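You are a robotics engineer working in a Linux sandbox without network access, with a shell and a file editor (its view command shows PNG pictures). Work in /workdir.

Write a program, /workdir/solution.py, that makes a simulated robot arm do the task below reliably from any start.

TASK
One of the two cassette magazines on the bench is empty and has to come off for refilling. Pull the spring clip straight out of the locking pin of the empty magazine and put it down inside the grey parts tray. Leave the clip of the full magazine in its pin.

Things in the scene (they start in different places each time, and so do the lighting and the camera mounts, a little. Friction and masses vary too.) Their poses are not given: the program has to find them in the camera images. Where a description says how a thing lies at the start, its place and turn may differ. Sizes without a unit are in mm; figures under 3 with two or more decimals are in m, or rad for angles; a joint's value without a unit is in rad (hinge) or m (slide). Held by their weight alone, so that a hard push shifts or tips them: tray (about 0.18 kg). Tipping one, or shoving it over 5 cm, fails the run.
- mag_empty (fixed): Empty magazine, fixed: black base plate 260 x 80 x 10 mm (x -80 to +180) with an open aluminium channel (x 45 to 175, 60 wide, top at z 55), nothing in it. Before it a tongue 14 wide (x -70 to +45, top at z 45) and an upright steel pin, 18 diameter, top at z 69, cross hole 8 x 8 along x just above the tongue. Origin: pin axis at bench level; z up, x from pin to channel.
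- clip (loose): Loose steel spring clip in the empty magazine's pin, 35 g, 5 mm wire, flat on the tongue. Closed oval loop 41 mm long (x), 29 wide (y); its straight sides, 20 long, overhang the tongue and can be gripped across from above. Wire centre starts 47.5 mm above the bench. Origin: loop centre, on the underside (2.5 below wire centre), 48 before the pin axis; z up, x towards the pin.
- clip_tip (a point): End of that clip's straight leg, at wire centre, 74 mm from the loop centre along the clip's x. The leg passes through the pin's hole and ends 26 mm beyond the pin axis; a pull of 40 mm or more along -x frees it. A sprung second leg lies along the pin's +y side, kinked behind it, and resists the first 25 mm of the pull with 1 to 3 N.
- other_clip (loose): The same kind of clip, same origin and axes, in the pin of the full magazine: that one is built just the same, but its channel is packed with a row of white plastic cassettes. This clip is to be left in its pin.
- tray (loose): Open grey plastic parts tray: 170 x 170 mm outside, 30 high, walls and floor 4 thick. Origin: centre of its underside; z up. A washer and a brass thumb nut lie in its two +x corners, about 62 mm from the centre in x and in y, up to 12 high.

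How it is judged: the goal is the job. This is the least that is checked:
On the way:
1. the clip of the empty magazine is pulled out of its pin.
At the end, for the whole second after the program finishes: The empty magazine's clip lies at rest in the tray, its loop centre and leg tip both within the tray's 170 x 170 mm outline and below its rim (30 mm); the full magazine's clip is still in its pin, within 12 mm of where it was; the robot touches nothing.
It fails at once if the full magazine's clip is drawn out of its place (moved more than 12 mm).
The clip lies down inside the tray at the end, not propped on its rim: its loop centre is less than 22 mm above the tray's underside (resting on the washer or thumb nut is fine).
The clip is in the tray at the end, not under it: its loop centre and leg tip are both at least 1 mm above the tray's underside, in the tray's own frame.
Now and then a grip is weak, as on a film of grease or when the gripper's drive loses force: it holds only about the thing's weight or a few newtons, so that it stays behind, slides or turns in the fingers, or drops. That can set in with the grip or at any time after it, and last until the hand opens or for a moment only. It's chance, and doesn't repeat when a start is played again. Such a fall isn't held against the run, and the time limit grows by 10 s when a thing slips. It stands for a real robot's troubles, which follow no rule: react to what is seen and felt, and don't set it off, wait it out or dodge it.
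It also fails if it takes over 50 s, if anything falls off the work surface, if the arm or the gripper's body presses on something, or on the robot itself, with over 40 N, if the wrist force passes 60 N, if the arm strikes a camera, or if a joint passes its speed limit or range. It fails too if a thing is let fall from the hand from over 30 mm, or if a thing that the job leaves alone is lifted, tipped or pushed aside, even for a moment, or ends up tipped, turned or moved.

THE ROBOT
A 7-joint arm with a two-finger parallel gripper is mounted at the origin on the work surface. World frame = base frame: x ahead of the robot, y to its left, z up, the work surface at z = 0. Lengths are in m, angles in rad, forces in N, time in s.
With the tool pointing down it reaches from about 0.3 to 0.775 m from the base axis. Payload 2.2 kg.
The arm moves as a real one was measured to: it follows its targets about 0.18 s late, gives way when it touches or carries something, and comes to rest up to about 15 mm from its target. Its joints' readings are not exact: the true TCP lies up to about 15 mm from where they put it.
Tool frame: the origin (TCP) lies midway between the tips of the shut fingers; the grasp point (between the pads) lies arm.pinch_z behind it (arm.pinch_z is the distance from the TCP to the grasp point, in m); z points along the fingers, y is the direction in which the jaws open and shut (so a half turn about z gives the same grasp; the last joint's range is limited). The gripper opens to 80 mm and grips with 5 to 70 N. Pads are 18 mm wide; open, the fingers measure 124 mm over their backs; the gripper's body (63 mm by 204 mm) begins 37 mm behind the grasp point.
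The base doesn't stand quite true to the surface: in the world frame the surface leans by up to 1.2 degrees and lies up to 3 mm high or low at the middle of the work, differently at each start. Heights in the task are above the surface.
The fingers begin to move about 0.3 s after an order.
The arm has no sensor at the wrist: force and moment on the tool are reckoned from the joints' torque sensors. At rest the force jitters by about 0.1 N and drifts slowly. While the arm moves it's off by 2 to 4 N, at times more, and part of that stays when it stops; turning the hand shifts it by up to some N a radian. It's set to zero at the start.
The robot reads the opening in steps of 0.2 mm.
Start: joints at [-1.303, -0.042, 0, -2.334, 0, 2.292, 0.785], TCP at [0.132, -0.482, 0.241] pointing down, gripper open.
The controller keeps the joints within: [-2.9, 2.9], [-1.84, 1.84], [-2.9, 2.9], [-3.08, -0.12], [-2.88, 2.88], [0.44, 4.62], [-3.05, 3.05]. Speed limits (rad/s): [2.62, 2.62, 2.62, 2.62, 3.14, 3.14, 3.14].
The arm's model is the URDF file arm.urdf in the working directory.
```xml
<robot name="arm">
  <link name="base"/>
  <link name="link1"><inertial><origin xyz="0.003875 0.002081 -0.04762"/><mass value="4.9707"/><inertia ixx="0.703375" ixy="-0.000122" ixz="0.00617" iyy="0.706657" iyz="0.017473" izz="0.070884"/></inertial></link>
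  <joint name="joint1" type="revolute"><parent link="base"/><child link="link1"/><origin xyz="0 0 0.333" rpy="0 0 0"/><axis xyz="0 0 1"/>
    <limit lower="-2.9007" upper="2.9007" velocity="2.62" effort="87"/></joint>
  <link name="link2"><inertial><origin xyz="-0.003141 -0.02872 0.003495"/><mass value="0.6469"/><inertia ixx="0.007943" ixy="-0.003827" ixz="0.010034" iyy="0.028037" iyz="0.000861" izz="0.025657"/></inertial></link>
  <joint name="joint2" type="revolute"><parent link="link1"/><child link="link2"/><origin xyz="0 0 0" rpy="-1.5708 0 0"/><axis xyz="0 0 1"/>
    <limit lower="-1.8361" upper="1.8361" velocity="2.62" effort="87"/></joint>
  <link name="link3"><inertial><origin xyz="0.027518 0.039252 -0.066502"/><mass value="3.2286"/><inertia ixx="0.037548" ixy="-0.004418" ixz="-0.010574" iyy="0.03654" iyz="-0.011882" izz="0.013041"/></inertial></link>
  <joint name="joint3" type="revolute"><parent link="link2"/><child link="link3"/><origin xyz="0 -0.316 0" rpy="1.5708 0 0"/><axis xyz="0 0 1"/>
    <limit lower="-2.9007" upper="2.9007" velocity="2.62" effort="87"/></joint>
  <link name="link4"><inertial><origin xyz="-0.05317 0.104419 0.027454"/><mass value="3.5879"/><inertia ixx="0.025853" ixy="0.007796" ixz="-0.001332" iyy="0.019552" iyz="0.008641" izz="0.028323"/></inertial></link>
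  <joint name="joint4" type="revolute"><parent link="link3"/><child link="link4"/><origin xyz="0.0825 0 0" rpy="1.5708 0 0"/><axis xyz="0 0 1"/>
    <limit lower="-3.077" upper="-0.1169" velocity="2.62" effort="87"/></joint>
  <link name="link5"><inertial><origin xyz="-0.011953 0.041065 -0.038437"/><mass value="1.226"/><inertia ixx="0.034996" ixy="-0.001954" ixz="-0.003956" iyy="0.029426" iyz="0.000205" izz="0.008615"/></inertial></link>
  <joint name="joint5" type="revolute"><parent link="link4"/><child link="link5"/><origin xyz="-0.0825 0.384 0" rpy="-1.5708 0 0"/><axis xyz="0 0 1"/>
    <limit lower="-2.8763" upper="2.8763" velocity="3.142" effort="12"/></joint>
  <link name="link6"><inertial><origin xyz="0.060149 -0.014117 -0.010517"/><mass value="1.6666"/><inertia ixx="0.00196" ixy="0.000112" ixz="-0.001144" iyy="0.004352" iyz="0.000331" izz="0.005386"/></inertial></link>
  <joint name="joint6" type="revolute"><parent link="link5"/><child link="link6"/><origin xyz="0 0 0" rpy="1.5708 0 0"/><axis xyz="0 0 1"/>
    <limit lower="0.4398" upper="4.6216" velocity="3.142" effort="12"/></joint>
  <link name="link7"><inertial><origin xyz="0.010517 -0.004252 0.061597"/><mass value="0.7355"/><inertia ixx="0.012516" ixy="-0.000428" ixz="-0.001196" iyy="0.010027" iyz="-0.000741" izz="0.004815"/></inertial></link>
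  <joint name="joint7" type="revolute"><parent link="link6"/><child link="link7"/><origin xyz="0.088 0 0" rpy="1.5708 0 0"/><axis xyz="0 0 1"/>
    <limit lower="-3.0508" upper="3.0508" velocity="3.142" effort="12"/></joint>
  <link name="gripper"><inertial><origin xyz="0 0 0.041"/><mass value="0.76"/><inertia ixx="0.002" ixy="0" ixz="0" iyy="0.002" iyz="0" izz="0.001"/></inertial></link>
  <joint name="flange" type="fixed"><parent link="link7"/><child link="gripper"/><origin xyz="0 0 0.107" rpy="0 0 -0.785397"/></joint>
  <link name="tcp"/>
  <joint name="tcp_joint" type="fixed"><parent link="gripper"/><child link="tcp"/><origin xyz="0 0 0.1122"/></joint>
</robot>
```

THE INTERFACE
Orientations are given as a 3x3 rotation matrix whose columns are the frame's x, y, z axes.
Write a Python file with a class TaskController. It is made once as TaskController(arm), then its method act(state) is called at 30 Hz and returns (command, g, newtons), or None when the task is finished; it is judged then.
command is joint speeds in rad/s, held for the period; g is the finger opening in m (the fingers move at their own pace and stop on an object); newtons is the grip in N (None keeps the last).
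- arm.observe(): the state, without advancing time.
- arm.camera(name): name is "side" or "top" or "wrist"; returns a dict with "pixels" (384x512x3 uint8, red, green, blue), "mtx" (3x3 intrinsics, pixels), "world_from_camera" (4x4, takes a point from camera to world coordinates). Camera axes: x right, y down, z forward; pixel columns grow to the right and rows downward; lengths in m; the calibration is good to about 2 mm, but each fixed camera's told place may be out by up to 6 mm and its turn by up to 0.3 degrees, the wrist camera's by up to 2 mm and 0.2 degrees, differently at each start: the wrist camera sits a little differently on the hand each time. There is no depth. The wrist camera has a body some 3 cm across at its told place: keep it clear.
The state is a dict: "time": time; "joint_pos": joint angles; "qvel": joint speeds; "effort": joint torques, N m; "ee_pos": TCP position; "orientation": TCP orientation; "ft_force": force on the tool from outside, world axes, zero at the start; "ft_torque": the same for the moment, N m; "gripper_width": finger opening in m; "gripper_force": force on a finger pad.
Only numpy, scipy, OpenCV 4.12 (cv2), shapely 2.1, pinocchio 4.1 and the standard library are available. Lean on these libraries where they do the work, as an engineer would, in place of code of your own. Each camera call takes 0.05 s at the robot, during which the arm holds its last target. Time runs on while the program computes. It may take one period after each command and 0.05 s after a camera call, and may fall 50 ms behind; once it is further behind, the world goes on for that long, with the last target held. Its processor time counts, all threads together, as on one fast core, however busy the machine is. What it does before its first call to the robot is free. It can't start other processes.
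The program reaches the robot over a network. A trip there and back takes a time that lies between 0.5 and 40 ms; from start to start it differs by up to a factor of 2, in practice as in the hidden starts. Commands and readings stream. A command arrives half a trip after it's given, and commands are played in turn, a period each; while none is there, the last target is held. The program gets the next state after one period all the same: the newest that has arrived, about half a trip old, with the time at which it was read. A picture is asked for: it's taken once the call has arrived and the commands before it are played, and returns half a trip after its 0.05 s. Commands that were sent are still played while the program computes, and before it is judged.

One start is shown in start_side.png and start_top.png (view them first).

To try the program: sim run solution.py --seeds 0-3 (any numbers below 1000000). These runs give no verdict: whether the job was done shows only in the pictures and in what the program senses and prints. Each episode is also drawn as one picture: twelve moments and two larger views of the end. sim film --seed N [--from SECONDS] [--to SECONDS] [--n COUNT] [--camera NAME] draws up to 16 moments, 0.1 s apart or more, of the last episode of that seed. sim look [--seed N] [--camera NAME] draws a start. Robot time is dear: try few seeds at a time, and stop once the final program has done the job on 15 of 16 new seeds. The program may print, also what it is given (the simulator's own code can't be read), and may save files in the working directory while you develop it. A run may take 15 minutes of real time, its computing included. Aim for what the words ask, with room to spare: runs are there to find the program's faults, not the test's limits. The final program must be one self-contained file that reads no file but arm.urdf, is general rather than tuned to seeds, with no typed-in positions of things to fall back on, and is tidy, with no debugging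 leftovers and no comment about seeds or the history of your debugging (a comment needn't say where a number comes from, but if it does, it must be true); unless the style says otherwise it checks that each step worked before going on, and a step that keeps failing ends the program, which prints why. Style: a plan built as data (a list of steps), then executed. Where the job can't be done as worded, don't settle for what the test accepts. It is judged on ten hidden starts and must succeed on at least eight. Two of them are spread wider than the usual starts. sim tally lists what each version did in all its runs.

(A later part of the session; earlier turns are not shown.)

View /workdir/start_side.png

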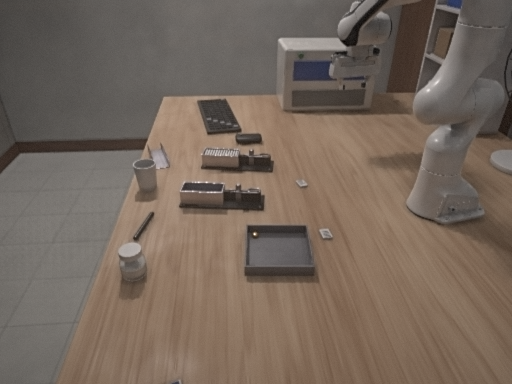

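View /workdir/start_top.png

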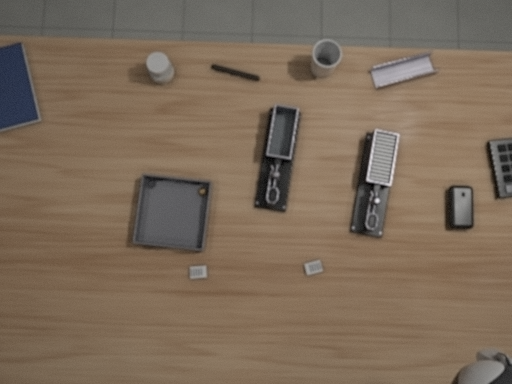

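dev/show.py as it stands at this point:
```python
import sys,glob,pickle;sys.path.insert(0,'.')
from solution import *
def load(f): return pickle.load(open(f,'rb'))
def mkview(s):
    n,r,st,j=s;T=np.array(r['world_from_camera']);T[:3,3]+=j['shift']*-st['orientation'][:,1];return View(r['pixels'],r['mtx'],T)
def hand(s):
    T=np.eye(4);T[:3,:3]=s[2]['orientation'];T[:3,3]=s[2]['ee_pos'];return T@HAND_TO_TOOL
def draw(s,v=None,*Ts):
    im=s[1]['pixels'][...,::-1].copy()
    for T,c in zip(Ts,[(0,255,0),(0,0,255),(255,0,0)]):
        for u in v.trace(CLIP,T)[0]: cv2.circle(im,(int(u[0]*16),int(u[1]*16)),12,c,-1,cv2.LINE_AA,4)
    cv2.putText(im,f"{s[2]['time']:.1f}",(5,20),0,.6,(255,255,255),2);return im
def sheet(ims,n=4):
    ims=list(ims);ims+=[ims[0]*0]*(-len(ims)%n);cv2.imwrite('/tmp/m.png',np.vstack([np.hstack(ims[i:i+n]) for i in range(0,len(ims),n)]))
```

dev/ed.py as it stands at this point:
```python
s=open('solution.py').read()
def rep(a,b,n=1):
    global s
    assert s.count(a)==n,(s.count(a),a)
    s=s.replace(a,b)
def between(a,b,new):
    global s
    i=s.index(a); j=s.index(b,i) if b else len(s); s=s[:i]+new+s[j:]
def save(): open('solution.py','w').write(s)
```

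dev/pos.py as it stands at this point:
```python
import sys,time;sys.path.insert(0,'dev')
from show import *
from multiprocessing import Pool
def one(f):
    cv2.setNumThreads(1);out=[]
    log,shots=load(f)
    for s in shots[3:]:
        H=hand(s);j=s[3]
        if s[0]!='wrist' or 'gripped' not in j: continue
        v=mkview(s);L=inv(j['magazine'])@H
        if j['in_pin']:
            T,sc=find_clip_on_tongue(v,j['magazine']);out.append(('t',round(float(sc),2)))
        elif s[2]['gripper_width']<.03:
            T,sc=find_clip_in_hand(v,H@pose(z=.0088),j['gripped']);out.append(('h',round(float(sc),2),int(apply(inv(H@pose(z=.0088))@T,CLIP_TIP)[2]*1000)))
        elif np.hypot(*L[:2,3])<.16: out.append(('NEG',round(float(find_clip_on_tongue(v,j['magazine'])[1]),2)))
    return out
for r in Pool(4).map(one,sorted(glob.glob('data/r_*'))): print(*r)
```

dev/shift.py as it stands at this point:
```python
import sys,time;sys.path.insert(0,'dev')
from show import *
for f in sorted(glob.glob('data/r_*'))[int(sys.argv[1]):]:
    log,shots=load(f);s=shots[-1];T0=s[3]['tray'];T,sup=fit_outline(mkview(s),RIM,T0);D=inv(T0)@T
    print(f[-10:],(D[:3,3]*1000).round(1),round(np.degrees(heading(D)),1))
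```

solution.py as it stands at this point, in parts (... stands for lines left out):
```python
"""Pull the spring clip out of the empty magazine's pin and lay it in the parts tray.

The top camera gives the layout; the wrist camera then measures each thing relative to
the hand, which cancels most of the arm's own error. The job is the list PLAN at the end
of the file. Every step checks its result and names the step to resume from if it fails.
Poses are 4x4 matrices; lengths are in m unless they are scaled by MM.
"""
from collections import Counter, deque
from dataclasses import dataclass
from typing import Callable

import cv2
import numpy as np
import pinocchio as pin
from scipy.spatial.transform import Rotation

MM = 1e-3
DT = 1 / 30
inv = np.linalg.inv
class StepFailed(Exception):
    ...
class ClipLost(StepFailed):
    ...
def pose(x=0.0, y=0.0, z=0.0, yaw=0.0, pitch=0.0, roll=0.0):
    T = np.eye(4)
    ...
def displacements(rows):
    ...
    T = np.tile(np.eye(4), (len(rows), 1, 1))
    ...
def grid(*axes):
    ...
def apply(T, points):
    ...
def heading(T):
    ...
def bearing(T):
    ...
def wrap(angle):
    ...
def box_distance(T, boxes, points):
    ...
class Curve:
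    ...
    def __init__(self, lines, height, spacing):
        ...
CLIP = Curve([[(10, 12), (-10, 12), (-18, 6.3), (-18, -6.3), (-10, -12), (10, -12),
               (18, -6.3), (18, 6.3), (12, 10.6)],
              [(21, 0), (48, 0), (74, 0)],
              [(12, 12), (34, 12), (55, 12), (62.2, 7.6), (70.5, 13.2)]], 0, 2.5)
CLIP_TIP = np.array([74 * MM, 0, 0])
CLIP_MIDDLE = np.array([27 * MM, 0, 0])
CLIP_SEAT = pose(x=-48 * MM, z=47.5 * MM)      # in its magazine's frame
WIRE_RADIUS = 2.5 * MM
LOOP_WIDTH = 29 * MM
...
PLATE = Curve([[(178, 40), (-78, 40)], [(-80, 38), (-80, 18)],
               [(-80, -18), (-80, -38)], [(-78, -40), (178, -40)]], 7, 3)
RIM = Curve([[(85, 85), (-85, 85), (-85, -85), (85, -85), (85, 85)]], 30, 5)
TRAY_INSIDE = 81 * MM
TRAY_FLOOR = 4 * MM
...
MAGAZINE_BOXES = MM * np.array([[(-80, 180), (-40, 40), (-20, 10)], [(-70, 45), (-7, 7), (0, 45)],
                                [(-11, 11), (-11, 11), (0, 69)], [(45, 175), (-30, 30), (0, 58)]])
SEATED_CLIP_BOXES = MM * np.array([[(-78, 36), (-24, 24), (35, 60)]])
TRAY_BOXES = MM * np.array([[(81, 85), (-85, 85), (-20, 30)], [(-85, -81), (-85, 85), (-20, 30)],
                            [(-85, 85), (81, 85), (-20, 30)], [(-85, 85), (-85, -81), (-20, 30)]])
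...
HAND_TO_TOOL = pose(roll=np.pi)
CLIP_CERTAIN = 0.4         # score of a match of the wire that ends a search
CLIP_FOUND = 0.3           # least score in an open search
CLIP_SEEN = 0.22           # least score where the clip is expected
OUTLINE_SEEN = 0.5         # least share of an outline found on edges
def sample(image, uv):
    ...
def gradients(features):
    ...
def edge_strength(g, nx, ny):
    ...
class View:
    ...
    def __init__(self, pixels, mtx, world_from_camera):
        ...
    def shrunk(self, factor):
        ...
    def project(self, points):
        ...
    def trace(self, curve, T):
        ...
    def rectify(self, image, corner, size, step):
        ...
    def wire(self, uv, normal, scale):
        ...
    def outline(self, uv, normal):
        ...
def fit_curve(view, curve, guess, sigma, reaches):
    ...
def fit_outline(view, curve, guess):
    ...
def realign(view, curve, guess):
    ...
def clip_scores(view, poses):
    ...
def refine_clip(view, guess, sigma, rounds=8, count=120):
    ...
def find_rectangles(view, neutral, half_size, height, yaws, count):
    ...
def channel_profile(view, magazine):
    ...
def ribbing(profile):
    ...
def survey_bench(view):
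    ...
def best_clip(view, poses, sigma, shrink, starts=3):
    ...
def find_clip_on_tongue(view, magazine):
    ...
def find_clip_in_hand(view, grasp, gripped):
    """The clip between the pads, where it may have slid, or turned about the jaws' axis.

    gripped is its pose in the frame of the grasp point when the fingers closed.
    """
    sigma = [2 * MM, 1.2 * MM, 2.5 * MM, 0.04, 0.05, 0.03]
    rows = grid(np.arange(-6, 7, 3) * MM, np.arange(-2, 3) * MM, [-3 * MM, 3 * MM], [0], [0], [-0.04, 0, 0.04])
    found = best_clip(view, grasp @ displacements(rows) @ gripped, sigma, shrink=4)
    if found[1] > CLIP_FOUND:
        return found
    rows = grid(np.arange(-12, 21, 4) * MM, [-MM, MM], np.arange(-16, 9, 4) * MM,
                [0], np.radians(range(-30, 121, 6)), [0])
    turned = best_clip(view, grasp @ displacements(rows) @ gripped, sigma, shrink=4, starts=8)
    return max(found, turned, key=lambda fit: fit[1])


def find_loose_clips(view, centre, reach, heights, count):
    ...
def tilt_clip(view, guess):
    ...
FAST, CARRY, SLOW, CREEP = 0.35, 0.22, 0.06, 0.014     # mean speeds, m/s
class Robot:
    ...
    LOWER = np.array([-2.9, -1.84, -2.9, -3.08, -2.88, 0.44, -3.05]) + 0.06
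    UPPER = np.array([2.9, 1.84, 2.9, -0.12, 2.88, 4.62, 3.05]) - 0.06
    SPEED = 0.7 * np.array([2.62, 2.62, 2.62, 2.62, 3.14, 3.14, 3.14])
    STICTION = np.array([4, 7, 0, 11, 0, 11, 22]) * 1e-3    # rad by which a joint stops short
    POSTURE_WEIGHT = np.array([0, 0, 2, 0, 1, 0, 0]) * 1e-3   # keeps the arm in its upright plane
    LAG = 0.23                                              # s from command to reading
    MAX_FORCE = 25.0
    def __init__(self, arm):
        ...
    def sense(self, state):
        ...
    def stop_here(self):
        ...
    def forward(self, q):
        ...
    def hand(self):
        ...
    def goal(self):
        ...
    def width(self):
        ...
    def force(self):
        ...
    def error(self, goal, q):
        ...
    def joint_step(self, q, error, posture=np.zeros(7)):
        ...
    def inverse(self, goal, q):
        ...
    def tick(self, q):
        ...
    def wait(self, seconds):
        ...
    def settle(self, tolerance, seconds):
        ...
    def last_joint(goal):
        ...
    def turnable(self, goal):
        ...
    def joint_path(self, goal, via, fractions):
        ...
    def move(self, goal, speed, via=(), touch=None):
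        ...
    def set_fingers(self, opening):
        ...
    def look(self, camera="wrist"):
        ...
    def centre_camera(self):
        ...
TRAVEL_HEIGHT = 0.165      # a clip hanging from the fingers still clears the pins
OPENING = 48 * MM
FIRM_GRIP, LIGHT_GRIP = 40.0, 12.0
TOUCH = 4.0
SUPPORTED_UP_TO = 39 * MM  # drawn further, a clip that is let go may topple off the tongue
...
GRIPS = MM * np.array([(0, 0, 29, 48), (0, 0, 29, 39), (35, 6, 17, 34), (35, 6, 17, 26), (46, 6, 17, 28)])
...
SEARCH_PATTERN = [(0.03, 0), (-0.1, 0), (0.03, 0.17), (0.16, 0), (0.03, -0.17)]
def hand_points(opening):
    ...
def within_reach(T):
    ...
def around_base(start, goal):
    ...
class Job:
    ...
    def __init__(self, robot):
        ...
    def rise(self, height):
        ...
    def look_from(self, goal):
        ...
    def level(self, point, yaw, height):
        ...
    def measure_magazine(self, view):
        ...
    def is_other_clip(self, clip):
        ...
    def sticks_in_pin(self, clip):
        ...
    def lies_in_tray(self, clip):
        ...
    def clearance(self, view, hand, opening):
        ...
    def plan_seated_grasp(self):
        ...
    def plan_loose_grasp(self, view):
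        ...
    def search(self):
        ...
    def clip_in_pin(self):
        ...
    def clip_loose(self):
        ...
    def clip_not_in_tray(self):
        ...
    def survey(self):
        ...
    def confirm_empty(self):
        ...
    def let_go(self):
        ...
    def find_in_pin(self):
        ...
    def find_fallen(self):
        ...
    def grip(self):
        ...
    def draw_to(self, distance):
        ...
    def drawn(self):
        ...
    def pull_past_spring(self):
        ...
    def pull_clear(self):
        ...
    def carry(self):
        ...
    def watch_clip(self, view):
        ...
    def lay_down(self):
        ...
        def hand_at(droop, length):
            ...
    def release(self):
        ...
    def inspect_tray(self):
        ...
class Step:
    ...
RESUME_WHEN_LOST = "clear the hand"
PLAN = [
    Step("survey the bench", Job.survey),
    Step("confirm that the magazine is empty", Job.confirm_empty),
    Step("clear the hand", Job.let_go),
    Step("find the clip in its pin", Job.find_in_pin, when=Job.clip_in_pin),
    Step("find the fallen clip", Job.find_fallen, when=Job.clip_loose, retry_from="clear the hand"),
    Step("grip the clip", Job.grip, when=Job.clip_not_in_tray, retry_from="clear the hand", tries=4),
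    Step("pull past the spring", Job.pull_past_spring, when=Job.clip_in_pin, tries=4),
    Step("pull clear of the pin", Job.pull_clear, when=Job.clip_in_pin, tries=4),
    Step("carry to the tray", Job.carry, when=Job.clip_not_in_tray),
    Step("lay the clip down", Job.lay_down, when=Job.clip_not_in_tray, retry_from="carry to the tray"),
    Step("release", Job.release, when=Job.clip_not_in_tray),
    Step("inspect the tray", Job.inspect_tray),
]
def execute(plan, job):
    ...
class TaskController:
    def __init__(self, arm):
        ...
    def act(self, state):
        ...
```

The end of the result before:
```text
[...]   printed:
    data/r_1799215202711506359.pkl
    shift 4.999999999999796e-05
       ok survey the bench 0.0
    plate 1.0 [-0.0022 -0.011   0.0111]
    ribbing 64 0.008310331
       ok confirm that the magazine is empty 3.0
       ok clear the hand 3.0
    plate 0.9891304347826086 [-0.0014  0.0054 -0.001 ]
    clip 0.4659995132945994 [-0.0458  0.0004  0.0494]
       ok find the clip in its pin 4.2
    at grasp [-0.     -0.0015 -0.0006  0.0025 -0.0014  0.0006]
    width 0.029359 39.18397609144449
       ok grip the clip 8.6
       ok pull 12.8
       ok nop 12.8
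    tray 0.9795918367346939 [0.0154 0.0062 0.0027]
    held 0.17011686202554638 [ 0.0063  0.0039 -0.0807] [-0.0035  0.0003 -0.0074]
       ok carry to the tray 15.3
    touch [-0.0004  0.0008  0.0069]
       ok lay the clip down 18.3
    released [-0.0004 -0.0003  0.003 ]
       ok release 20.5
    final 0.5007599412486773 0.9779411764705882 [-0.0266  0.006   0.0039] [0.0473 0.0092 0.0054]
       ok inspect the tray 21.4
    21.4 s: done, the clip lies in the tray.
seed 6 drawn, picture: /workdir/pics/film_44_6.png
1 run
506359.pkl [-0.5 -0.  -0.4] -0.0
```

```bash
cd /workdir; sim film --seed 6 --from 15 --to 20.5 --n 12 --camera wrist; python3 - <<'E'
import sys;sys.path.insert(0,'dev')
from show import *
log,shots=load('data/r_1799215202711506359.pkl');s=shots[-2];v=mkview(s);g=hand(s)@pose(z=.0088)
T,sc=find_clip_in_hand(v,g,s[3]['gripped']);print(sc,(inv(g)@T).round(3))
cv2.imwrite('/tmp/m.png',cv2.resize(draw(s,v,T,g@pose(pitch=np.radians(60))),None,fx=2.5,fy=2.5))
E
ls -t pics | head -1
```

View /tmp/m.png

```text
picture: /workdir/pics/part_0_6.png
0.17887137666677697 [[ 0.172 -0.102  0.98  -0.004]
 [ 0.052  0.994  0.094  0.   ]
 [-0.984  0.035  0.176 -0.006]
 [ 0.     0.     0.     1.   ]]
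part_0_6.png
```

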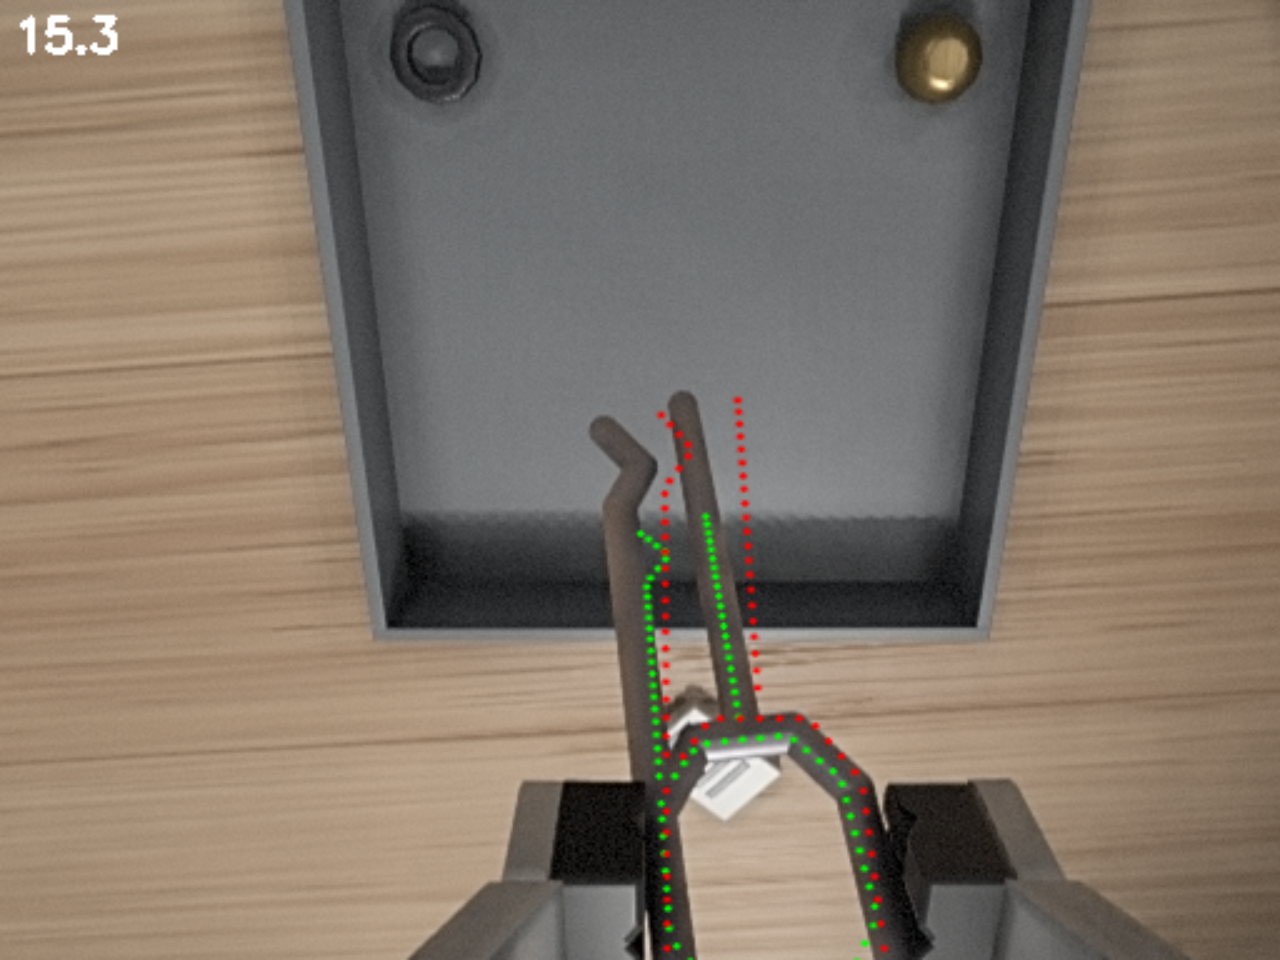

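```bash
cd /workdir; python3 - <<'E'
import sys;sys.path.insert(0,'dev')
from ed import *
between("    rows = grid(np.arange(-12, 21, 4)","    return max(found, turned",'''    rows = grid(np.arange(-12, 17, 4) * MM, [0], np.arange(-16, 9, 4) * MM, [0], np.radians(range(-30, 121, 6)), [0])
    poses = [grasp @ displacements(rows) @ pose(yaw=skew) @ gripped for skew in np.linspace(-0.15, 0.15, 7)]
    turned = best_clip(view, np.concatenate(poses), sigma, shrink=4, starts=8)
''')
save()
E
python3 - <<'E'
import sys,time;sys.path.insert(0,'dev')
from show import *
log,shots=load('data/r_1799215202711506359.pkl');s=shots[-2];v=mkview(s);g=hand(s)@pose(z=.0088);t=time.time()
T,sc=find_clip_in_hand(v,g,s[3]['gripped']);print(sc,(inv(g)@T).round(3),time.time()-t)
E
python3 dev/pos.py | tr -d "(),'" | grep -o 'h .*'
cat solution.py dev/wrap.py dev/tilt.py > dev/run.py; sim run dev/run.py --seeds 6; python3 dev/shift.py -1;  sim film --seed 6 --from 15.5 --to 22.5 --n 12 --camera wrist
```

```text
0.3228375301413353 [[ 0.511 -0.058  0.858 -0.002]
 [ 0.124  0.992 -0.007 -0.   ]
 [-0.851  0.11   0.514  0.001]
 [ 0.     0.     0.     1.   ]] 0.31547069549560547
h 0.43 0
h 0.3 -2
h 0.37 -3
h 0.39 0
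h 0.29 -8
h 0.43 -6
h 0.37 -10
h 0.47 -4
h 0.57 -6
h 0.23 -23
h 0.34 5
h 0.29 4
h 0.38 -1
h 0.38 -3
h 0.32 -15
h 0.39 -1
h 0.38 -7
h 0.32 -62
seed 6: ran (26.1 s, 0.71 s of it while the program computed)
  peaks (forces smoothed over 0.04 s; joint_speed as a share of its limit): {'wrist_N': 6.8, 'joint_speed': 0.63}
  printed:
    data/r_1799215262399034860.pkl
    shift 4.999999999999796e-05
       ok survey the bench 0.0
    plate 1.0 [-0.0022 -0.011   0.0111]
    ribbing 64 0.008310331
       ok confirm that the magazine is empty 3.0
       ok clear the hand 3.0
    plate 0.9891304347826086 [-0.0014  0.0054 -0.001 ]
    clip 0.4659995132945994 [-0.0458  0.0004  0.0494]
       ok find the clip in its pin 4.2
    at grasp [-0.     -0.0015 -0.0006  0.0025 -0.0014  0.0006]
    width 0.029359 39.18397609144449
       ok grip the clip 8.6
       ok pull 12.8
       ok nop 12.8
    tray 0.9795918367346939 [0.0154 0.0062 0.0027]
    held 0.3221624330045718 [ 0.0352  0.009  -0.0626] [-0.0028 -0.0001  0.0002]
       ok carry to the tray 15.3
    touch [0.0028 0.0026 0.0066]
       ok lay the clip down 21.3
    released [-0.0004  0.0001  0.0034]
       ok release 23.6
    final 0.43054824410363185 0.9779411764705882 [-0.0258  0.007  -0.0009] [0.0479 0.0111 0.0045]
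       ok inspect the tray 24.5
    24.5 s: done, the clip lies in the tray.
seed 6 drawn, picture: /workdir/pics/film_45_6.png
1 run
034860.pkl [-0.4 -0.  -0.5] -0.0
picture: /workdir/pics/part_1_6.png
```

View /workdir/pics/part_1_6.png

```bash
cd /workdir; cat solution.py | sed -n '/^# -* the job/,$p'; sim tally | tail -9
```

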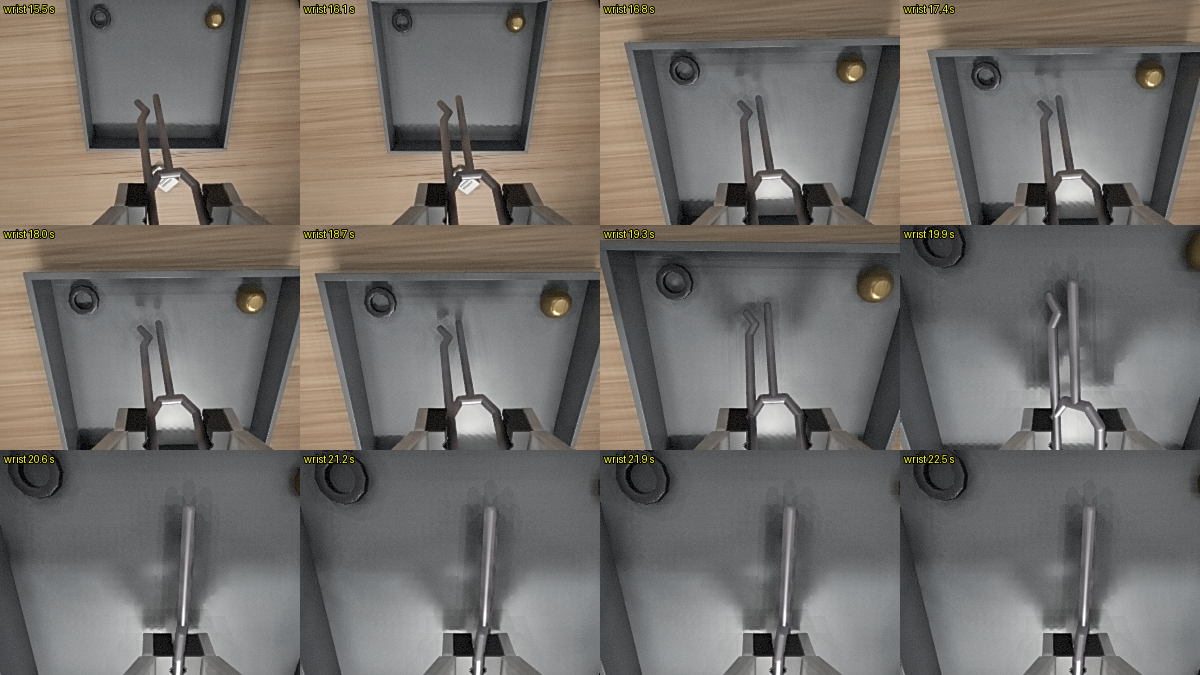

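```text
# ---------------------------------------------------------------- the job

TRAVEL_HEIGHT = 0.165      # a clip hanging from the fingers still clears the pins
OPENING = 48 * MM
FIRM_GRIP, LIGHT_GRIP = 40.0, 12.0
TOUCH = 4.0
SUPPORTED_UP_TO = 39 * MM  # drawn further, a clip that is let go may topple off the tongue

# Ways to pick up a loose clip, best first: x and y on the clip, its width there, opening.
GRIPS = MM * np.array([(0, 0, 29, 48), (0, 0, 29, 39), (35, 6, 17, 34), (35, 6, 17, 26), (46, 6, 17, 28)])
# Where to look for a fallen clip, from where it was lost: away from the base, sideways.
SEARCH_PATTERN = [(0.03, 0), (-0.1, 0), (0.03, 0.17), (0.16, 0), (0.03, -0.17)]


def hand_points(opening):
    """Points over the fingers and over the underside of the gripper's body, in the hand's frame."""
    finger = grid([-9, 0, 9], [0, 0.5, 1], [1, 12, 24, 36])
    finger[:, 1] = opening / MM / 2 + finger[:, 1] * (13 + finger[:, 2] / 4)
    body = grid(np.linspace(-32, 32, 7), np.linspace(-102, 102, 21), [46])
    return MM * np.vstack([finger, finger * [1, -1, 1]]), MM * body


def within_reach(T):
    """The pose T, drawn in or out to a distance from the base at which the arm works."""
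    radius = np.hypot(*T[:2, 3])
    return pose(*(T[:2, 3] * (np.clip(radius, 0.33, 0.765) / radius - 1))) @ T


def around_base(start, goal):
    """A control point that bends a wide swing into an arc, or none for a short move."""
    swing = bearing(goal) - bearing(start)
    if abs(swing) < 0.8:
        return []
    radius = min(np.hypot(*start[:2, 3]), np.hypot(*goal[:2, 3])) / np.cos(swing / 2)
    return [apply(pose(yaw=bearing(start) + swing / 2), [radius, 0, max(start[2, 3], goal[2, 3])])]


class Job:
    """What is known about the scene, and the steps that act on it."""

    def __init__(self, robot):
        self.robot = robot
        self.pinch = pose(z=robot.arm.pinch_z)     # the grasp point in the hand's frame
        self.magazine = self.other = self.tray = None
        self.clip = None           # where the clip was last seen
        self.in_pin = True
        self.in_tray = False
        self.grasp = None          # planned: hand pose, opening, width of the clip there
        self.gripped = None        # the clip in the frame of the grasp point, as picked up
        self.tip = None            # its tip in that frame, as last seen or felt

    # -- helpers

    def rise(self, height):
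        hand = self.robot.goal
        lift = self.magazine[2, 3] + height - hand[2, 3]
        if lift > 0.01:
            yield from self.robot.move(within_reach(pose(z=lift) @ hand), CARRY)

    def look_from(self, goal):
        goal = self.robot.turnable(within_reach(goal))
        yield from self.robot.move(goal, FAST, via=around_base(self.robot.goal, goal))
        yield from self.robot.settle(5 * MM, 0.4)
        return self.robot.look()

    def level(self, point, yaw, height):
        """A level pose at a height above the bench, over a point."""
        nearest = min(self.magazine, self.tray, key=lambda T: np.linalg.norm(T[:2, 3] - point[:2]))
        return pose(point[0], point[1], nearest[2, 3] + height, yaw)

    def measure_magazine(self, view):
        """Refine the magazine's pose; what has only been seen from the top moves with it."""
        found, support = fit_outline(view, PLATE, self.magazine)
        print("plate", support, (inv(self.magazine) @ found)[:3, 3].round(4))  # DBG
        if support < OUTLINE_SEEN:
            raise StepFailed("the wrist camera does not show the magazine's plate")
        shift = pose(*(found[:3, 3] - self.magazine[:3, 3]))
        self.magazine, self.other, self.tray = found, shift @ self.other, shift @ self.tray

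    def is_other_clip(self, clip):
        middles = apply(clip, CLIP_MIDDLE), apply(self.other @ CLIP_SEAT, CLIP_MIDDLE)
        return np.linalg.norm((middles[0] - middles[1])[:2]) < 0.035

    def sticks_in_pin(self, clip):
        loop, tip = apply(inv(self.magazine) @ clip, [np.zeros(3), CLIP_TIP])
        return tip[0] > -0.014 and max(abs(loop[1]), abs(tip[1])) < 0.012 and loop[2] > 0.035

    def lies_in_tray(self, clip):
        """Inside the walls, and either low or too far from them to be leaning on one."""
        local = inv(self.tray) @ clip
        gap = TRAY_INSIDE - np.abs(apply(local, CLIP.points)[:, :2]).max()
        low = local[2, 3] < 0.018 and apply(local, CLIP_TIP)[2] < 0.024
        return gap > 8 * MM or (gap > -MM and low)

    def clearance(self, view, hand, opening):
        """How far the open hand at a pose stays from everything but the bench and the clip."""
        fingers, body = (apply(hand, points) for points in hand_points(opening))
        solids = [(self.magazine, MAGAZINE_BOXES), (self.other, MAGAZINE_BOXES),
                  (self.other, SEATED_CLIP_BOXES), (self.tray, TRAY_BOXES)]
        gaps = np.min([box_distance(T, boxes, np.vstack([fingers, body])) for T, boxes in solids], axis=0)
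        tips = fingers[::4]
        on_bench = tips[:, 2].mean() < self.level(hand[:3, 3], 0, 6 * MM)[2, 3]
        if on_bench and np.abs(apply(inv(self.tray), hand[:3, 3])[:2]).max() > TRAY_INSIDE:
            clutter = sample(view.warmth, view.project(tips)[0]) < 0.5 * np.median(view.warmth)
            return min(gaps.min(), 5 * MM - MM * clutter.sum())
        return gaps.min()

    def plan_seated_grasp(self):
        """Across the loop, square to the magazine, whose pose gives the better height."""
        x, y, _ = apply(inv(self.magazine), self.clip[:3, 3])
        return self.magazine @ pose(x, y, CLIP_SEAT[2, 3]) @ inv(self.pinch), OPENING, LOOP_WIDTH

    def plan_loose_grasp(self, view):
        """The grip on a fallen clip, from above, that has the most room around it."""
        options = []
        for rank, (x, y, width, opening) in enumerate(GRIPS):
            point = apply(self.clip, [x, y, 0])
            hand = self.level(point, heading(self.clip), 0)
            plates = [box_distance(T, MAGAZINE_BOXES[:1], hand[None, :3, 3])[0] for T in (self.magazine, self.other)]
            floor = hand[2, 3] + (12 * MM if min(plates) < 0 else 0)
            hand[2, 3] = max(point[2] - self.pinch[2, 3], floor)
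            room = self.clearance(view, hand, opening)
            options.append((min(room, 4 * MM) - 0.5 * MM * rank, (hand, opening, width)))
        print("options", [round(o[0] * 1000, 1) for o in options])  # DBG
        room, grasp = max(options, key=lambda option: option[0])
        if room < -8 * MM:
            raise StepFailed("the clip lies where the fingers cannot get at it")
        return grasp

    def search(self):
        """Look around the place where the clip was lost; return its rough pose."""
        robot = self.robot
        robot.opening = 0.08
        lost = self.clip if robot.last_held is None else robot.last_held
        best, best_score = None, CLIP_FOUND
        for x, y in SEARCH_PATTERN:
            spot = within_reach(self.level(lost[:3, 3], bearing(lost), 0) @ pose(x, y))
            hand = self.level(spot[:3, 3], heading(robot.hand), 0.19)
            view = yield from self.look_from(hand)
            fits = find_loose_clips(view, hand @ pose(x=-0.03, z=-0.19), 0.13, [0.003, 0.022, 0.045], 10)
            print("search", [round(float(s), 2) for _, s in fits])  # DBG
            for clip, score in fits:
                if score > best_score and not self.is_other_clip(clip):
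                    best, best_score = clip, score
            if best_score > CLIP_CERTAIN or (best is not None and self.lies_in_tray(best)):
                break
        if best is None:
            raise StepFailed("the clip is nowhere near where it was lost")
        return best

    # -- conditions

    def clip_in_pin(self):
        return self.in_pin

    def clip_loose(self):
        return not self.in_pin

    def clip_not_in_tray(self):
        return not self.in_tray

    # -- steps

    def survey(self):
        yield from self.robot.wait(DT)
        self.robot.centre_camera()
        print("shift", self.robot.camera_shift)  # DBG
        (self.magazine, self.other), self.tray = survey_bench(self.robot.look("top"))

    def confirm_empty(self):
        view = yield from self.look_from(self.magazine @ pose(x=0.02, z=0.19))
        self.measure_magazine(view)
        profile = channel_profile(view, self.magazine)
        print("ribbing", len(profile), ribbing(profile))  # DBG
        if ribbing(profile) > 0.06:
            self.magazine, self.other = self.other, self.magazine
            raise StepFailed("this magazine holds cassettes")
        self.clip = self.magazine @ CLIP_SEAT

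    def let_go(self):
        """Open and lift the hand. The clip is not in it, or is still carried by its pin."""
        self.robot.holding = False
        self.robot.grip_force = FIRM_GRIP
        if self.robot.opening == 0:
            yield from self.robot.set_fingers(OPENING if self.in_pin else self.robot.width + 8 * MM)
        yield from self.rise(0.07 if self.in_pin else 0.12)

    def find_in_pin(self):
        self.robot.opening = OPENING
        view = yield from self.look_from(self.magazine @ pose(x=-0.055, z=0.07))
        self.measure_magazine(view)
        clip, score = find_clip_on_tongue(view, self.magazine)
        print("clip", score, (inv(self.magazine) @ clip)[:3, 3].round(4))  # DBG
        if score < CLIP_SEEN:
            self.in_pin = False
            raise ClipLost("the clip is not on the tongue")
        self.clip = clip
        self.grasp = self.plan_seated_grasp()

    def find_fallen(self):
        robot = self.robot
        rough = yield from self.search()
        print("rough", (inv(self.magazine) @ rough)[:3].round(3))  # DBG
        hand = self.level(apply(rough, [0.02, 0, 0]), heading(rough), 0.085)
        view = yield from self.look_from(hand)
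        self.clip, score = find_loose_clips(view, pose(*apply(rough, CLIP_MIDDLE)), 0.025, [-0.01, 0, 0.01], 4)[0]
        print("close", score, (inv(self.magazine) @ self.clip)[:3].round(3))  # DBG
        self.magazine, self.other = realign(view, PLATE, self.magazine), realign(view, PLATE, self.other)
        self.tray = realign(view, RIM, self.tray)
        if score < (CLIP_SEEN if self.lies_in_tray(self.clip) else CLIP_FOUND) or self.is_other_clip(self.clip):
            raise ClipLost("a closer look does not show the clip")
        self.in_tray = self.lies_in_tray(self.clip)
        self.in_pin = self.sticks_in_pin(self.clip)
        if self.in_pin:
            raise ClipLost("the clip is still in its pin")
        if not self.in_tray:
            hand, opening, width = self.plan_loose_grasp(view)
            self.grasp = robot.turnable(hand), opening, width

    def grip(self):
        robot = self.robot
        hand, robot.opening, width = self.grasp
        if self.in_pin:
            if (yield from robot.move(hand, SLOW / 2, touch=1.5 * TOUCH)):
                raise ClipLost("the fingers met something on the way down")
            yield from robot.settle(1.5 * MM, 0.8)
        else:
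            yield from robot.move(hand @ pose(z=0.05), CARRY)
            yield from robot.settle(2 * MM, 0.5)
            if not (yield from robot.move(hand @ pose(z=0.012), SLOW, touch=1.5 * TOUCH)):
                yield from robot.settle(2 * MM, 0.5)
                low = hand[2, 3] < self.level(hand[:3, 3], 0, 0.018)[2, 3]
                yield from robot.move(hand @ pose(z=-0.014 if low else 0), CREEP, touch=TOUCH)
        print("at grasp", robot.error(hand, robot.state["joint_pos"]).round(4))  # DBG
        robot.last_held = None
        yield from robot.set_fingers(0)
        print("width", robot.width, robot.state["gripper_force"])  # DBG
        if robot.width < (width - 4 * MM if self.in_pin else 3 * MM) or robot.width > width + 6 * MM:
            raise ClipLost("the fingers did not close on the clip")
        robot.holding = True
        x, y, _ = apply(inv(self.clip), (hand @ self.pinch)[:3, 3])
        self.gripped = pose(roll=0 if self.clip[2, 2] > 0 else np.pi) @ pose(-x, -y)
        self.tip = apply(self.gripped, CLIP_TIP)

    def draw_to(self, distance):
        """Pull along the magazine's axis until the clip should be `distance` out of its seat.

        Returns how far out the camera shows it to be, and how far it slid in the fingers.
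        """
        robot = self.robot
        axis = self.magazine[:3, 0]
        remaining = distance - self.drawn()
        if remaining > 3 * MM:
            yield from robot.move(pose(*(-remaining * axis)) @ robot.goal, 0.035)
            yield from robot.settle(3 * MM, 0.3)
        view, grasp = robot.look(), robot.hand @ self.pinch
        clip, score = find_clip_on_tongue(view, self.magazine)
        if score < CLIP_SEEN:
            clip, score = find_clip_in_hand(view, grasp, self.gripped)
        if score < CLIP_SEEN:
            raise StepFailed("the clip cannot be seen")
        self.clip = clip
        slid = axis @ (apply(clip, CLIP_TIP) - apply(grasp @ self.gripped, CLIP_TIP))
        print("drawn", score, self.drawn(), slid, (inv(self.magazine) @ clip)[:3, 3].round(4), robot.width, robot.state["gripper_force"])  # DBG
        return self.drawn(), slid

    def drawn(self):
        return (apply(CLIP_SEAT, CLIP_TIP) - apply(inv(self.magazine) @ self.clip, CLIP_TIP))[0]

    def pull_past_spring(self):
        """The tongue still carries the clip after this, so a poor grip can safely be renewed."""
        drawn, slid = yield from self.draw_to(27 * MM)
        weak = self.robot.state["gripper_force"] < FIRM_GRIP / 3
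        if drawn < SUPPORTED_UP_TO and (weak or slid > 7 * MM):
            raise ClipLost("the grip is too weak for the pull")

    def pull_clear(self):
        drawn, slid = yield from self.draw_to(52 * MM)
        if drawn < SUPPORTED_UP_TO and slid > 7 * MM:
            raise ClipLost("the clip stayed behind")
        if drawn < 44 * MM:
            raise StepFailed("the leg is not yet clear of the pin")
        self.in_pin = False

    def carry(self):
        robot = self.robot
        yield from self.rise(TRAVEL_HEIGHT)
        facings = [self.tray @ pose(yaw=quarter * np.pi / 2) for quarter in range(4)]
        self.tray = min((T for T in facings if abs(robot.last_joint(T)) < 2.7),
                        key=lambda T: abs(wrap(heading(T) - heading(robot.hand))))
        yield from robot.move(within_reach(self.tray @ pose(x=-0.01, z=TRAVEL_HEIGHT)), CARRY)
        yield from robot.settle(5 * MM, 0.4)
        view = robot.look()
        tray, support = fit_outline(view, RIM, self.tray)
        print("tray", support, (inv(self.tray) @ tray)[:3, 3].round(4))  # DBG
        if support < OUTLINE_SEEN:
            raise StepFailed("the wrist camera does not show the tray's rim")
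        self.tray = tray
        self.watch_clip(view)

    def watch_clip(self, view):
        grasp = self.robot.hand @ self.pinch
        clip, score = find_clip_in_hand(view, grasp, self.gripped)
        print("held", score, apply(inv(grasp) @ clip, CLIP_TIP).round(4), (inv(grasp) @ clip)[:3, 3].round(4))  # DBG
        if score > CLIP_SEEN:
            self.tip = apply(inv(grasp) @ clip, CLIP_TIP)

    def lay_down(self):
        """Lower the hand onto the tray's floor. A drooping clip is laid over about its tip."""
        robot = self.robot
        rest = self.tray @ pose(CLIP_TIP[0] - CLIP_MIDDLE[0], 0, TRAY_FLOOR + WIRE_RADIUS)

        def hand_at(droop, length):
            return rest @ pose(-length * np.cos(droop), 0, length * np.sin(droop)) @ inv(self.pinch)

        length, droop = np.hypot(self.tip[0], self.tip[2]), np.arctan2(-self.tip[2], self.tip[0])
        flat = hand_at(0, length) @ pose(z=self.pinch[2, 3] - WIRE_RADIUS)
        robot.grip_force = LIGHT_GRIP      # lets the clip turn if its tip lands first
        if droop > 0.25:
            yield from robot.move(hand_at(droop, length) @ pose(z=0.012), 2 * SLOW)
            yield from robot.settle(3 * MM, 0.3)
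            yield from robot.move(hand_at(droop, length) @ pose(z=-2 * MM), CREEP, touch=TOUCH)
            corner = hand_at(droop / 2, length / np.cos(droop / 2))[:3, 3]
            yield from robot.move(flat @ pose(z=5 * MM), 0.7 * SLOW, via=[corner], touch=3 * TOUCH)
        elif not (yield from robot.move(flat @ pose(z=0.01), 2 * SLOW, touch=2 * TOUCH)):
            yield from robot.settle(3 * MM, 0.3)
        if (inv(flat) @ robot.hand)[2, 3] < 0.025:
            yield from robot.move(flat @ pose(z=-0.012), CREEP, touch=TOUCH)
        height = (inv(flat) @ robot.hand)[2, 3]
        print("touch", (inv(flat) @ robot.hand)[:3, 3].round(4))  # DBG
        if height > 0.012:
            drop = min(height + self.pinch[2, 3], length)
            self.tip = np.array([np.sqrt(length ** 2 - drop ** 2), 0, -drop])
            raise StepFailed("the clip touched down before the hand was low enough to let go")

    def release(self):
        """Open just clear of the floor: fingers that still touch it would drag the tray."""
        robot = self.robot
        robot.holding = False
        touching = robot.hand
        yield from robot.move(pose(z=3.5 * MM) @ touching, CREEP)
        for _ in range(45):
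            if robot.hand[2, 3] > touching[2, 3] + 1.5 * MM:
                break
            yield from robot.wait(DT)
        opening = robot.width + 16 * MM
        yield from robot.set_fingers(opening)
        print("released", (robot.hand - touching)[:3, 3].round(4))  # DBG
        if robot.width < opening - 4 * MM:
            raise StepFailed("the fingers did not open")
        yield from self.rise(0.1)

    def inspect_tray(self):
        self.in_tray = False
        self.robot.opening = 0.08
        view = yield from self.look_from(self.tray @ pose(z=0.13))
        tray, support = fit_outline(view, RIM, self.tray)
        if support > OUTLINE_SEEN:
            self.tray = tray
        clip, score = find_loose_clips(view, self.tray, 0.08, [TRAY_FLOOR + WIRE_RADIUS], 6)[0]
        print("final", score, support, (inv(self.tray) @ clip)[:3, 3].round(4), apply(inv(self.tray) @ clip, CLIP_TIP).round(4))  # DBG
        if score < CLIP_SEEN or not self.lies_in_tray(clip):
            raise ClipLost("the clip does not lie flat inside the tray")
        self.in_tray = True


@dataclass(frozen=True)
class Step:
    name: str
    action: Callable                   # generator of commands; raises StepFailed
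    when: Callable = lambda job: True
    retry_from: str = ""               # after a failure; by default the step itself
    tries: int = 3


RESUME_WHEN_LOST = "clear the hand"

PLAN = [
    Step("survey the bench", Job.survey),
    Step("confirm that the magazine is empty", Job.confirm_empty),
    Step("clear the hand", Job.let_go),
    Step("find the clip in its pin", Job.find_in_pin, when=Job.clip_in_pin),
    Step("find the fallen clip", Job.find_fallen, when=Job.clip_loose, retry_from="clear the hand"),
    Step("grip the clip", Job.grip, when=Job.clip_not_in_tray, retry_from="clear the hand", tries=4),
    Step("pull past the spring", Job.pull_past_spring, when=Job.clip_in_pin, tries=4),
    Step("pull clear of the pin", Job.pull_clear, when=Job.clip_in_pin, tries=4),
    Step("carry to the tray", Job.carry, when=Job.clip_not_in_tray),
    Step("lay the clip down", Job.lay_down, when=Job.clip_not_in_tray, retry_from="carry to the tray"),
    Step("release", Job.release, when=Job.clip_not_in_tray),
    Step("inspect the tray", Job.inspect_tray),
]


def execute(plan, job):
    """Run the steps in order, going back as they direct; stop at one that keeps failing."""
    names = [step.name for step in plan]
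    failures = Counter()
    index = 0
    while index < len(plan):
        step = plan[index]
        try:
            if step.when(job):
                yield from step.action(job)
                print("   ok", step.name, round(job.robot.state["time"], 1))  # DBG
            index += 1
        except StepFailed as failure:
            failures[step.name] += 1
            print(f"{job.robot.state['time']:.1f} s: '{step.name}' failed: {failure}")
            if failures[step.name] >= step.tries:
                print(f"Giving up: '{step.name}' failed {step.tries} times.")
                return
            index = names.index(RESUME_WHEN_LOST if isinstance(failure, ClipLost) else step.retry_from or step.name)
    print(f"{job.robot.state['time']:.1f} s: done, the clip lies in the tray.")


class TaskController:
    def __init__(self, arm):
        cv2.setNumThreads(1)
        self.robot = Robot(arm)
        self.commands = execute(PLAN, Job(self.robot))

    def act(self, state):
        self.robot.sense(state)
        return next(self.commands, None)
version 14, dev/run.py: 1 runs, on seeds 18; peak wrist force 6 N, highest fall 1 mm, largest shift of a thing to be left alone 0 mm
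version 15, dev/run.py: 1 runs, on seeds 19; peak wrist force 6 N, highest fall 3 mm, largest shift of a thing to be left alone 0 mm
version 16, dev/run.py: 1 runs, on seeds 6; peak wrist force 4 N, highest fall 0 mm, largest shift of a thing to be left alone 0 mm
version 17, dev/run.py: 1 runs, on seeds 20; peak wrist force 6 N, highest fall 1 mm, largest shift of a thing to be left alone 0 mm
version 18, dev/run.py: 1 runs, on seeds 6; peak wrist force 3 N, highest fall 0 mm, largest shift of a thing to be left alone 0 mm
version 19, dev/run.py: 1 runs, on seeds 6; peak wrist force 3 N, highest fall 0 mm, largest shift of a thing to be left alone 0 mm
version 20, dev/run.py: 1 runs, on seeds 6; peak wrist force 4 N, highest fall 2 mm, largest shift of a thing to be left alone 0 mm
version 21, dev/run.py: 1 runs, on seeds 6; peak wrist force 7 N, highest fall 1 mm, largest shift of a thing to be left alone 0 mm
The program as it stands hasn't run.
```

```bash
cd /workdir; python3 - <<'E'
import sys;sys.path.insert(0,'dev')
from ed import *
rep('''        if score < CLIP_SEEN:
            raise StepFailed("the clip cannot be seen")
        self.clip = clip
''','''        if score < CLIP_SEEN:
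            if robot.width < LOOP_WIDTH - 3 * MM:
                raise ClipLost("the clip can neither be seen nor felt")
            # The loop is felt between the pads: assume it has slid as far as that allows.
            self.clip = grasp @ pose(x=18 * MM) @ self.gripped
            return self.drawn(), 0.0
        self.clip = clip
''')
rep('''            raise ClipLost("the clip is still in its pin")
        if not self.in_tray:
''','''            self.grasp = self.plan_seated_grasp()
        elif not self.in_tray:
''')
rep('''    def find_fallen(self):
        robot = self.robot
''','''    def find_fallen(self):
''')
rep("self.grasp = robot.turnable(hand), opening, width","self.grasp = self.robot.turnable(hand), opening, width")
rep('''        self.watch_clip(view)

    def watch_clip(self, view):
        grasp = self.robot.hand''','''        grasp = robot.hand''')
rep('''    def carry(self):
''','''    def carry(self):
        """Bring the clip over the tray; there, see where the tray is and how the clip hangs."""
''')
rep('''    def grip(self):
''','''    def grip(self):
        """Close on the clip. One that lies low is reached by feeling for the surface under it."""
''')
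rep('''        if robot.width < (width - 4 * MM if self.in_pin else 3 * MM) or robot.width > width + 6 * MM:
''','''        least = width - 4 * MM if self.in_pin else 3 * MM      # a loose clip may roll on edge
        if not least < robot.width < width + 6 * MM:
''')
rep('''            index = names.index(RESUME_WHEN_LOST if isinstance(failure, ClipLost) else step.retry_from or step.name)
''','''            lost = isinstance(failure, ClipLost)
            index = names.index(RESUME_WHEN_LOST if lost else step.retry_from or step.name)
''')
rep('''        tips = fingers[::4]
''','''        tips = fingers[::4]        # on the open bench, anything but wood under them is clutter
''')
rep("import cv2\nimport numpy","import cv2\nimport numpy")
rep('''The job is the list PLAN at the end
of the file. Every step checks its result and names the step to resume from if it fails.''','''The job is the list PLAN near the end
of the file. Steps check their results; after a failure the plan goes back to an earlier step.''')
save()
open('dev/debug.py','w').write(s)
open('solution.py','w').write(''.join(l for l in s.splitlines(True) if '# DBG' not in l))
E
awk 'length>115{print FILENAME": "FNR": "length}' solution.py; grep -n 'print\|seed' solution.py; wc -l solution.py
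python3 - <<'E'
import sys;sys.path.insert(0,'dev')
from show import *
import solution
fr=solution.find_rectangles;out=[]
def spy(v,n,h,z,y,c):
    r=fr(v,n,h,z,y,c+1);out.append([round(float(s),2) for _,s in r]);return r[:c]
solution.find_rectangles=spy
for f in sorted(glob.glob('data/s0_*')): survey_bench(View(**load(f)['top']))
for f in sorted(glob.glob('data/r_*'))[-11:]: survey_bench(View(**load(f)[1][1][1]))
m=np.array(out[::2]);t=np.array(out[1::2]);print('mag true min',m[:,1].min(),'false max',m[:,2].max(),'tray',t[:,0].min(),t[:,1].max())
E
```

```bash
cd /workdir; sim run solution.py --seeds 100-105
```

```text
solution.py: 358: 117
solution.py: 740: 117
solution.py: 1017: 116
1013:            print(f"{job.robot.state['time']:.1f} s: '{step.name}' failed: {failure}")
1015:                print(f"Giving up: '{step.name}' failed {step.tries} times.")
1018:    print(f"{job.robot.state['time']:.1f} s: done, the clip lies in the tray.")
1029 solution.py
mag true min 0.71 false max 0.57 tray 0.64 0.47
```

```text
seed 100: ran (21.7 s, 0.32 s of it while the program computed)
  peaks (forces smoothed over 0.04 s; joint_speed as a share of its limit): {'wrist_N': 3.79, 'joint_speed': 0.36}
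  printed:
    20.2 s: done, the clip lies in the tray.
seed 101: ran (20.93 s, 0.32 s of it while the program computed)
  peaks (forces smoothed over 0.04 s; joint_speed as a share of its limit): {'wrist_N': 5.21, 'joint_speed': 0.34}
  printed:
    19.4 s: done, the clip lies in the tray.
seed 102: ran (19.32 s, 0.33 s of it while the program computed)
  peaks (forces smoothed over 0.04 s; joint_speed as a share of its limit): {'wrist_N': 4.99, 'joint_speed': 0.35}
  printed:
    17.8 s: done, the clip lies in the tray.
seed 103: ran (20.24 s, 0.31 s of it while the program computed)
  peaks (forces smoothed over 0.04 s; joint_speed as a share of its limit): {'wrist_N': 5.21, 'joint_speed': 0.38}
  printed:
    18.7 s: done, the clip lies in the tray.
seed 104: ran (21.18 s, 0.31 s of it while the program computed)
  peaks (forces smoothed over 0.04 s; joint_speed as a share of its limit): {'wrist_N': 4.4, 'joint_speed': 0.31}
  printed:
    19.6 s: done, the clip lies in the tray.
seed 105: ran (20.67 s, 0.31 s of it while the program computed)
  peaks (forces smoothed over 0.04 s; joint_speed as a share of its limit): {'wrist_N': 5.27, 'joint_speed': 0.41}
  printed:
    19.1 s: done, the clip lies in the tray.
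seed 100 drawn, picture: /workdir/pics/film_51_100.png
seed 101 drawn, picture: /workdir/pics/film_51_101.png
seed 102 drawn, picture: /workdir/pics/film_51_102.png
seed 103 drawn, picture: /workdir/pics/film_51_103.png
seed 104 drawn, picture: /workdir/pics/film_51_104.png
seed 105 drawn, picture: /workdir/pics/film_51_105.png
6 run
```

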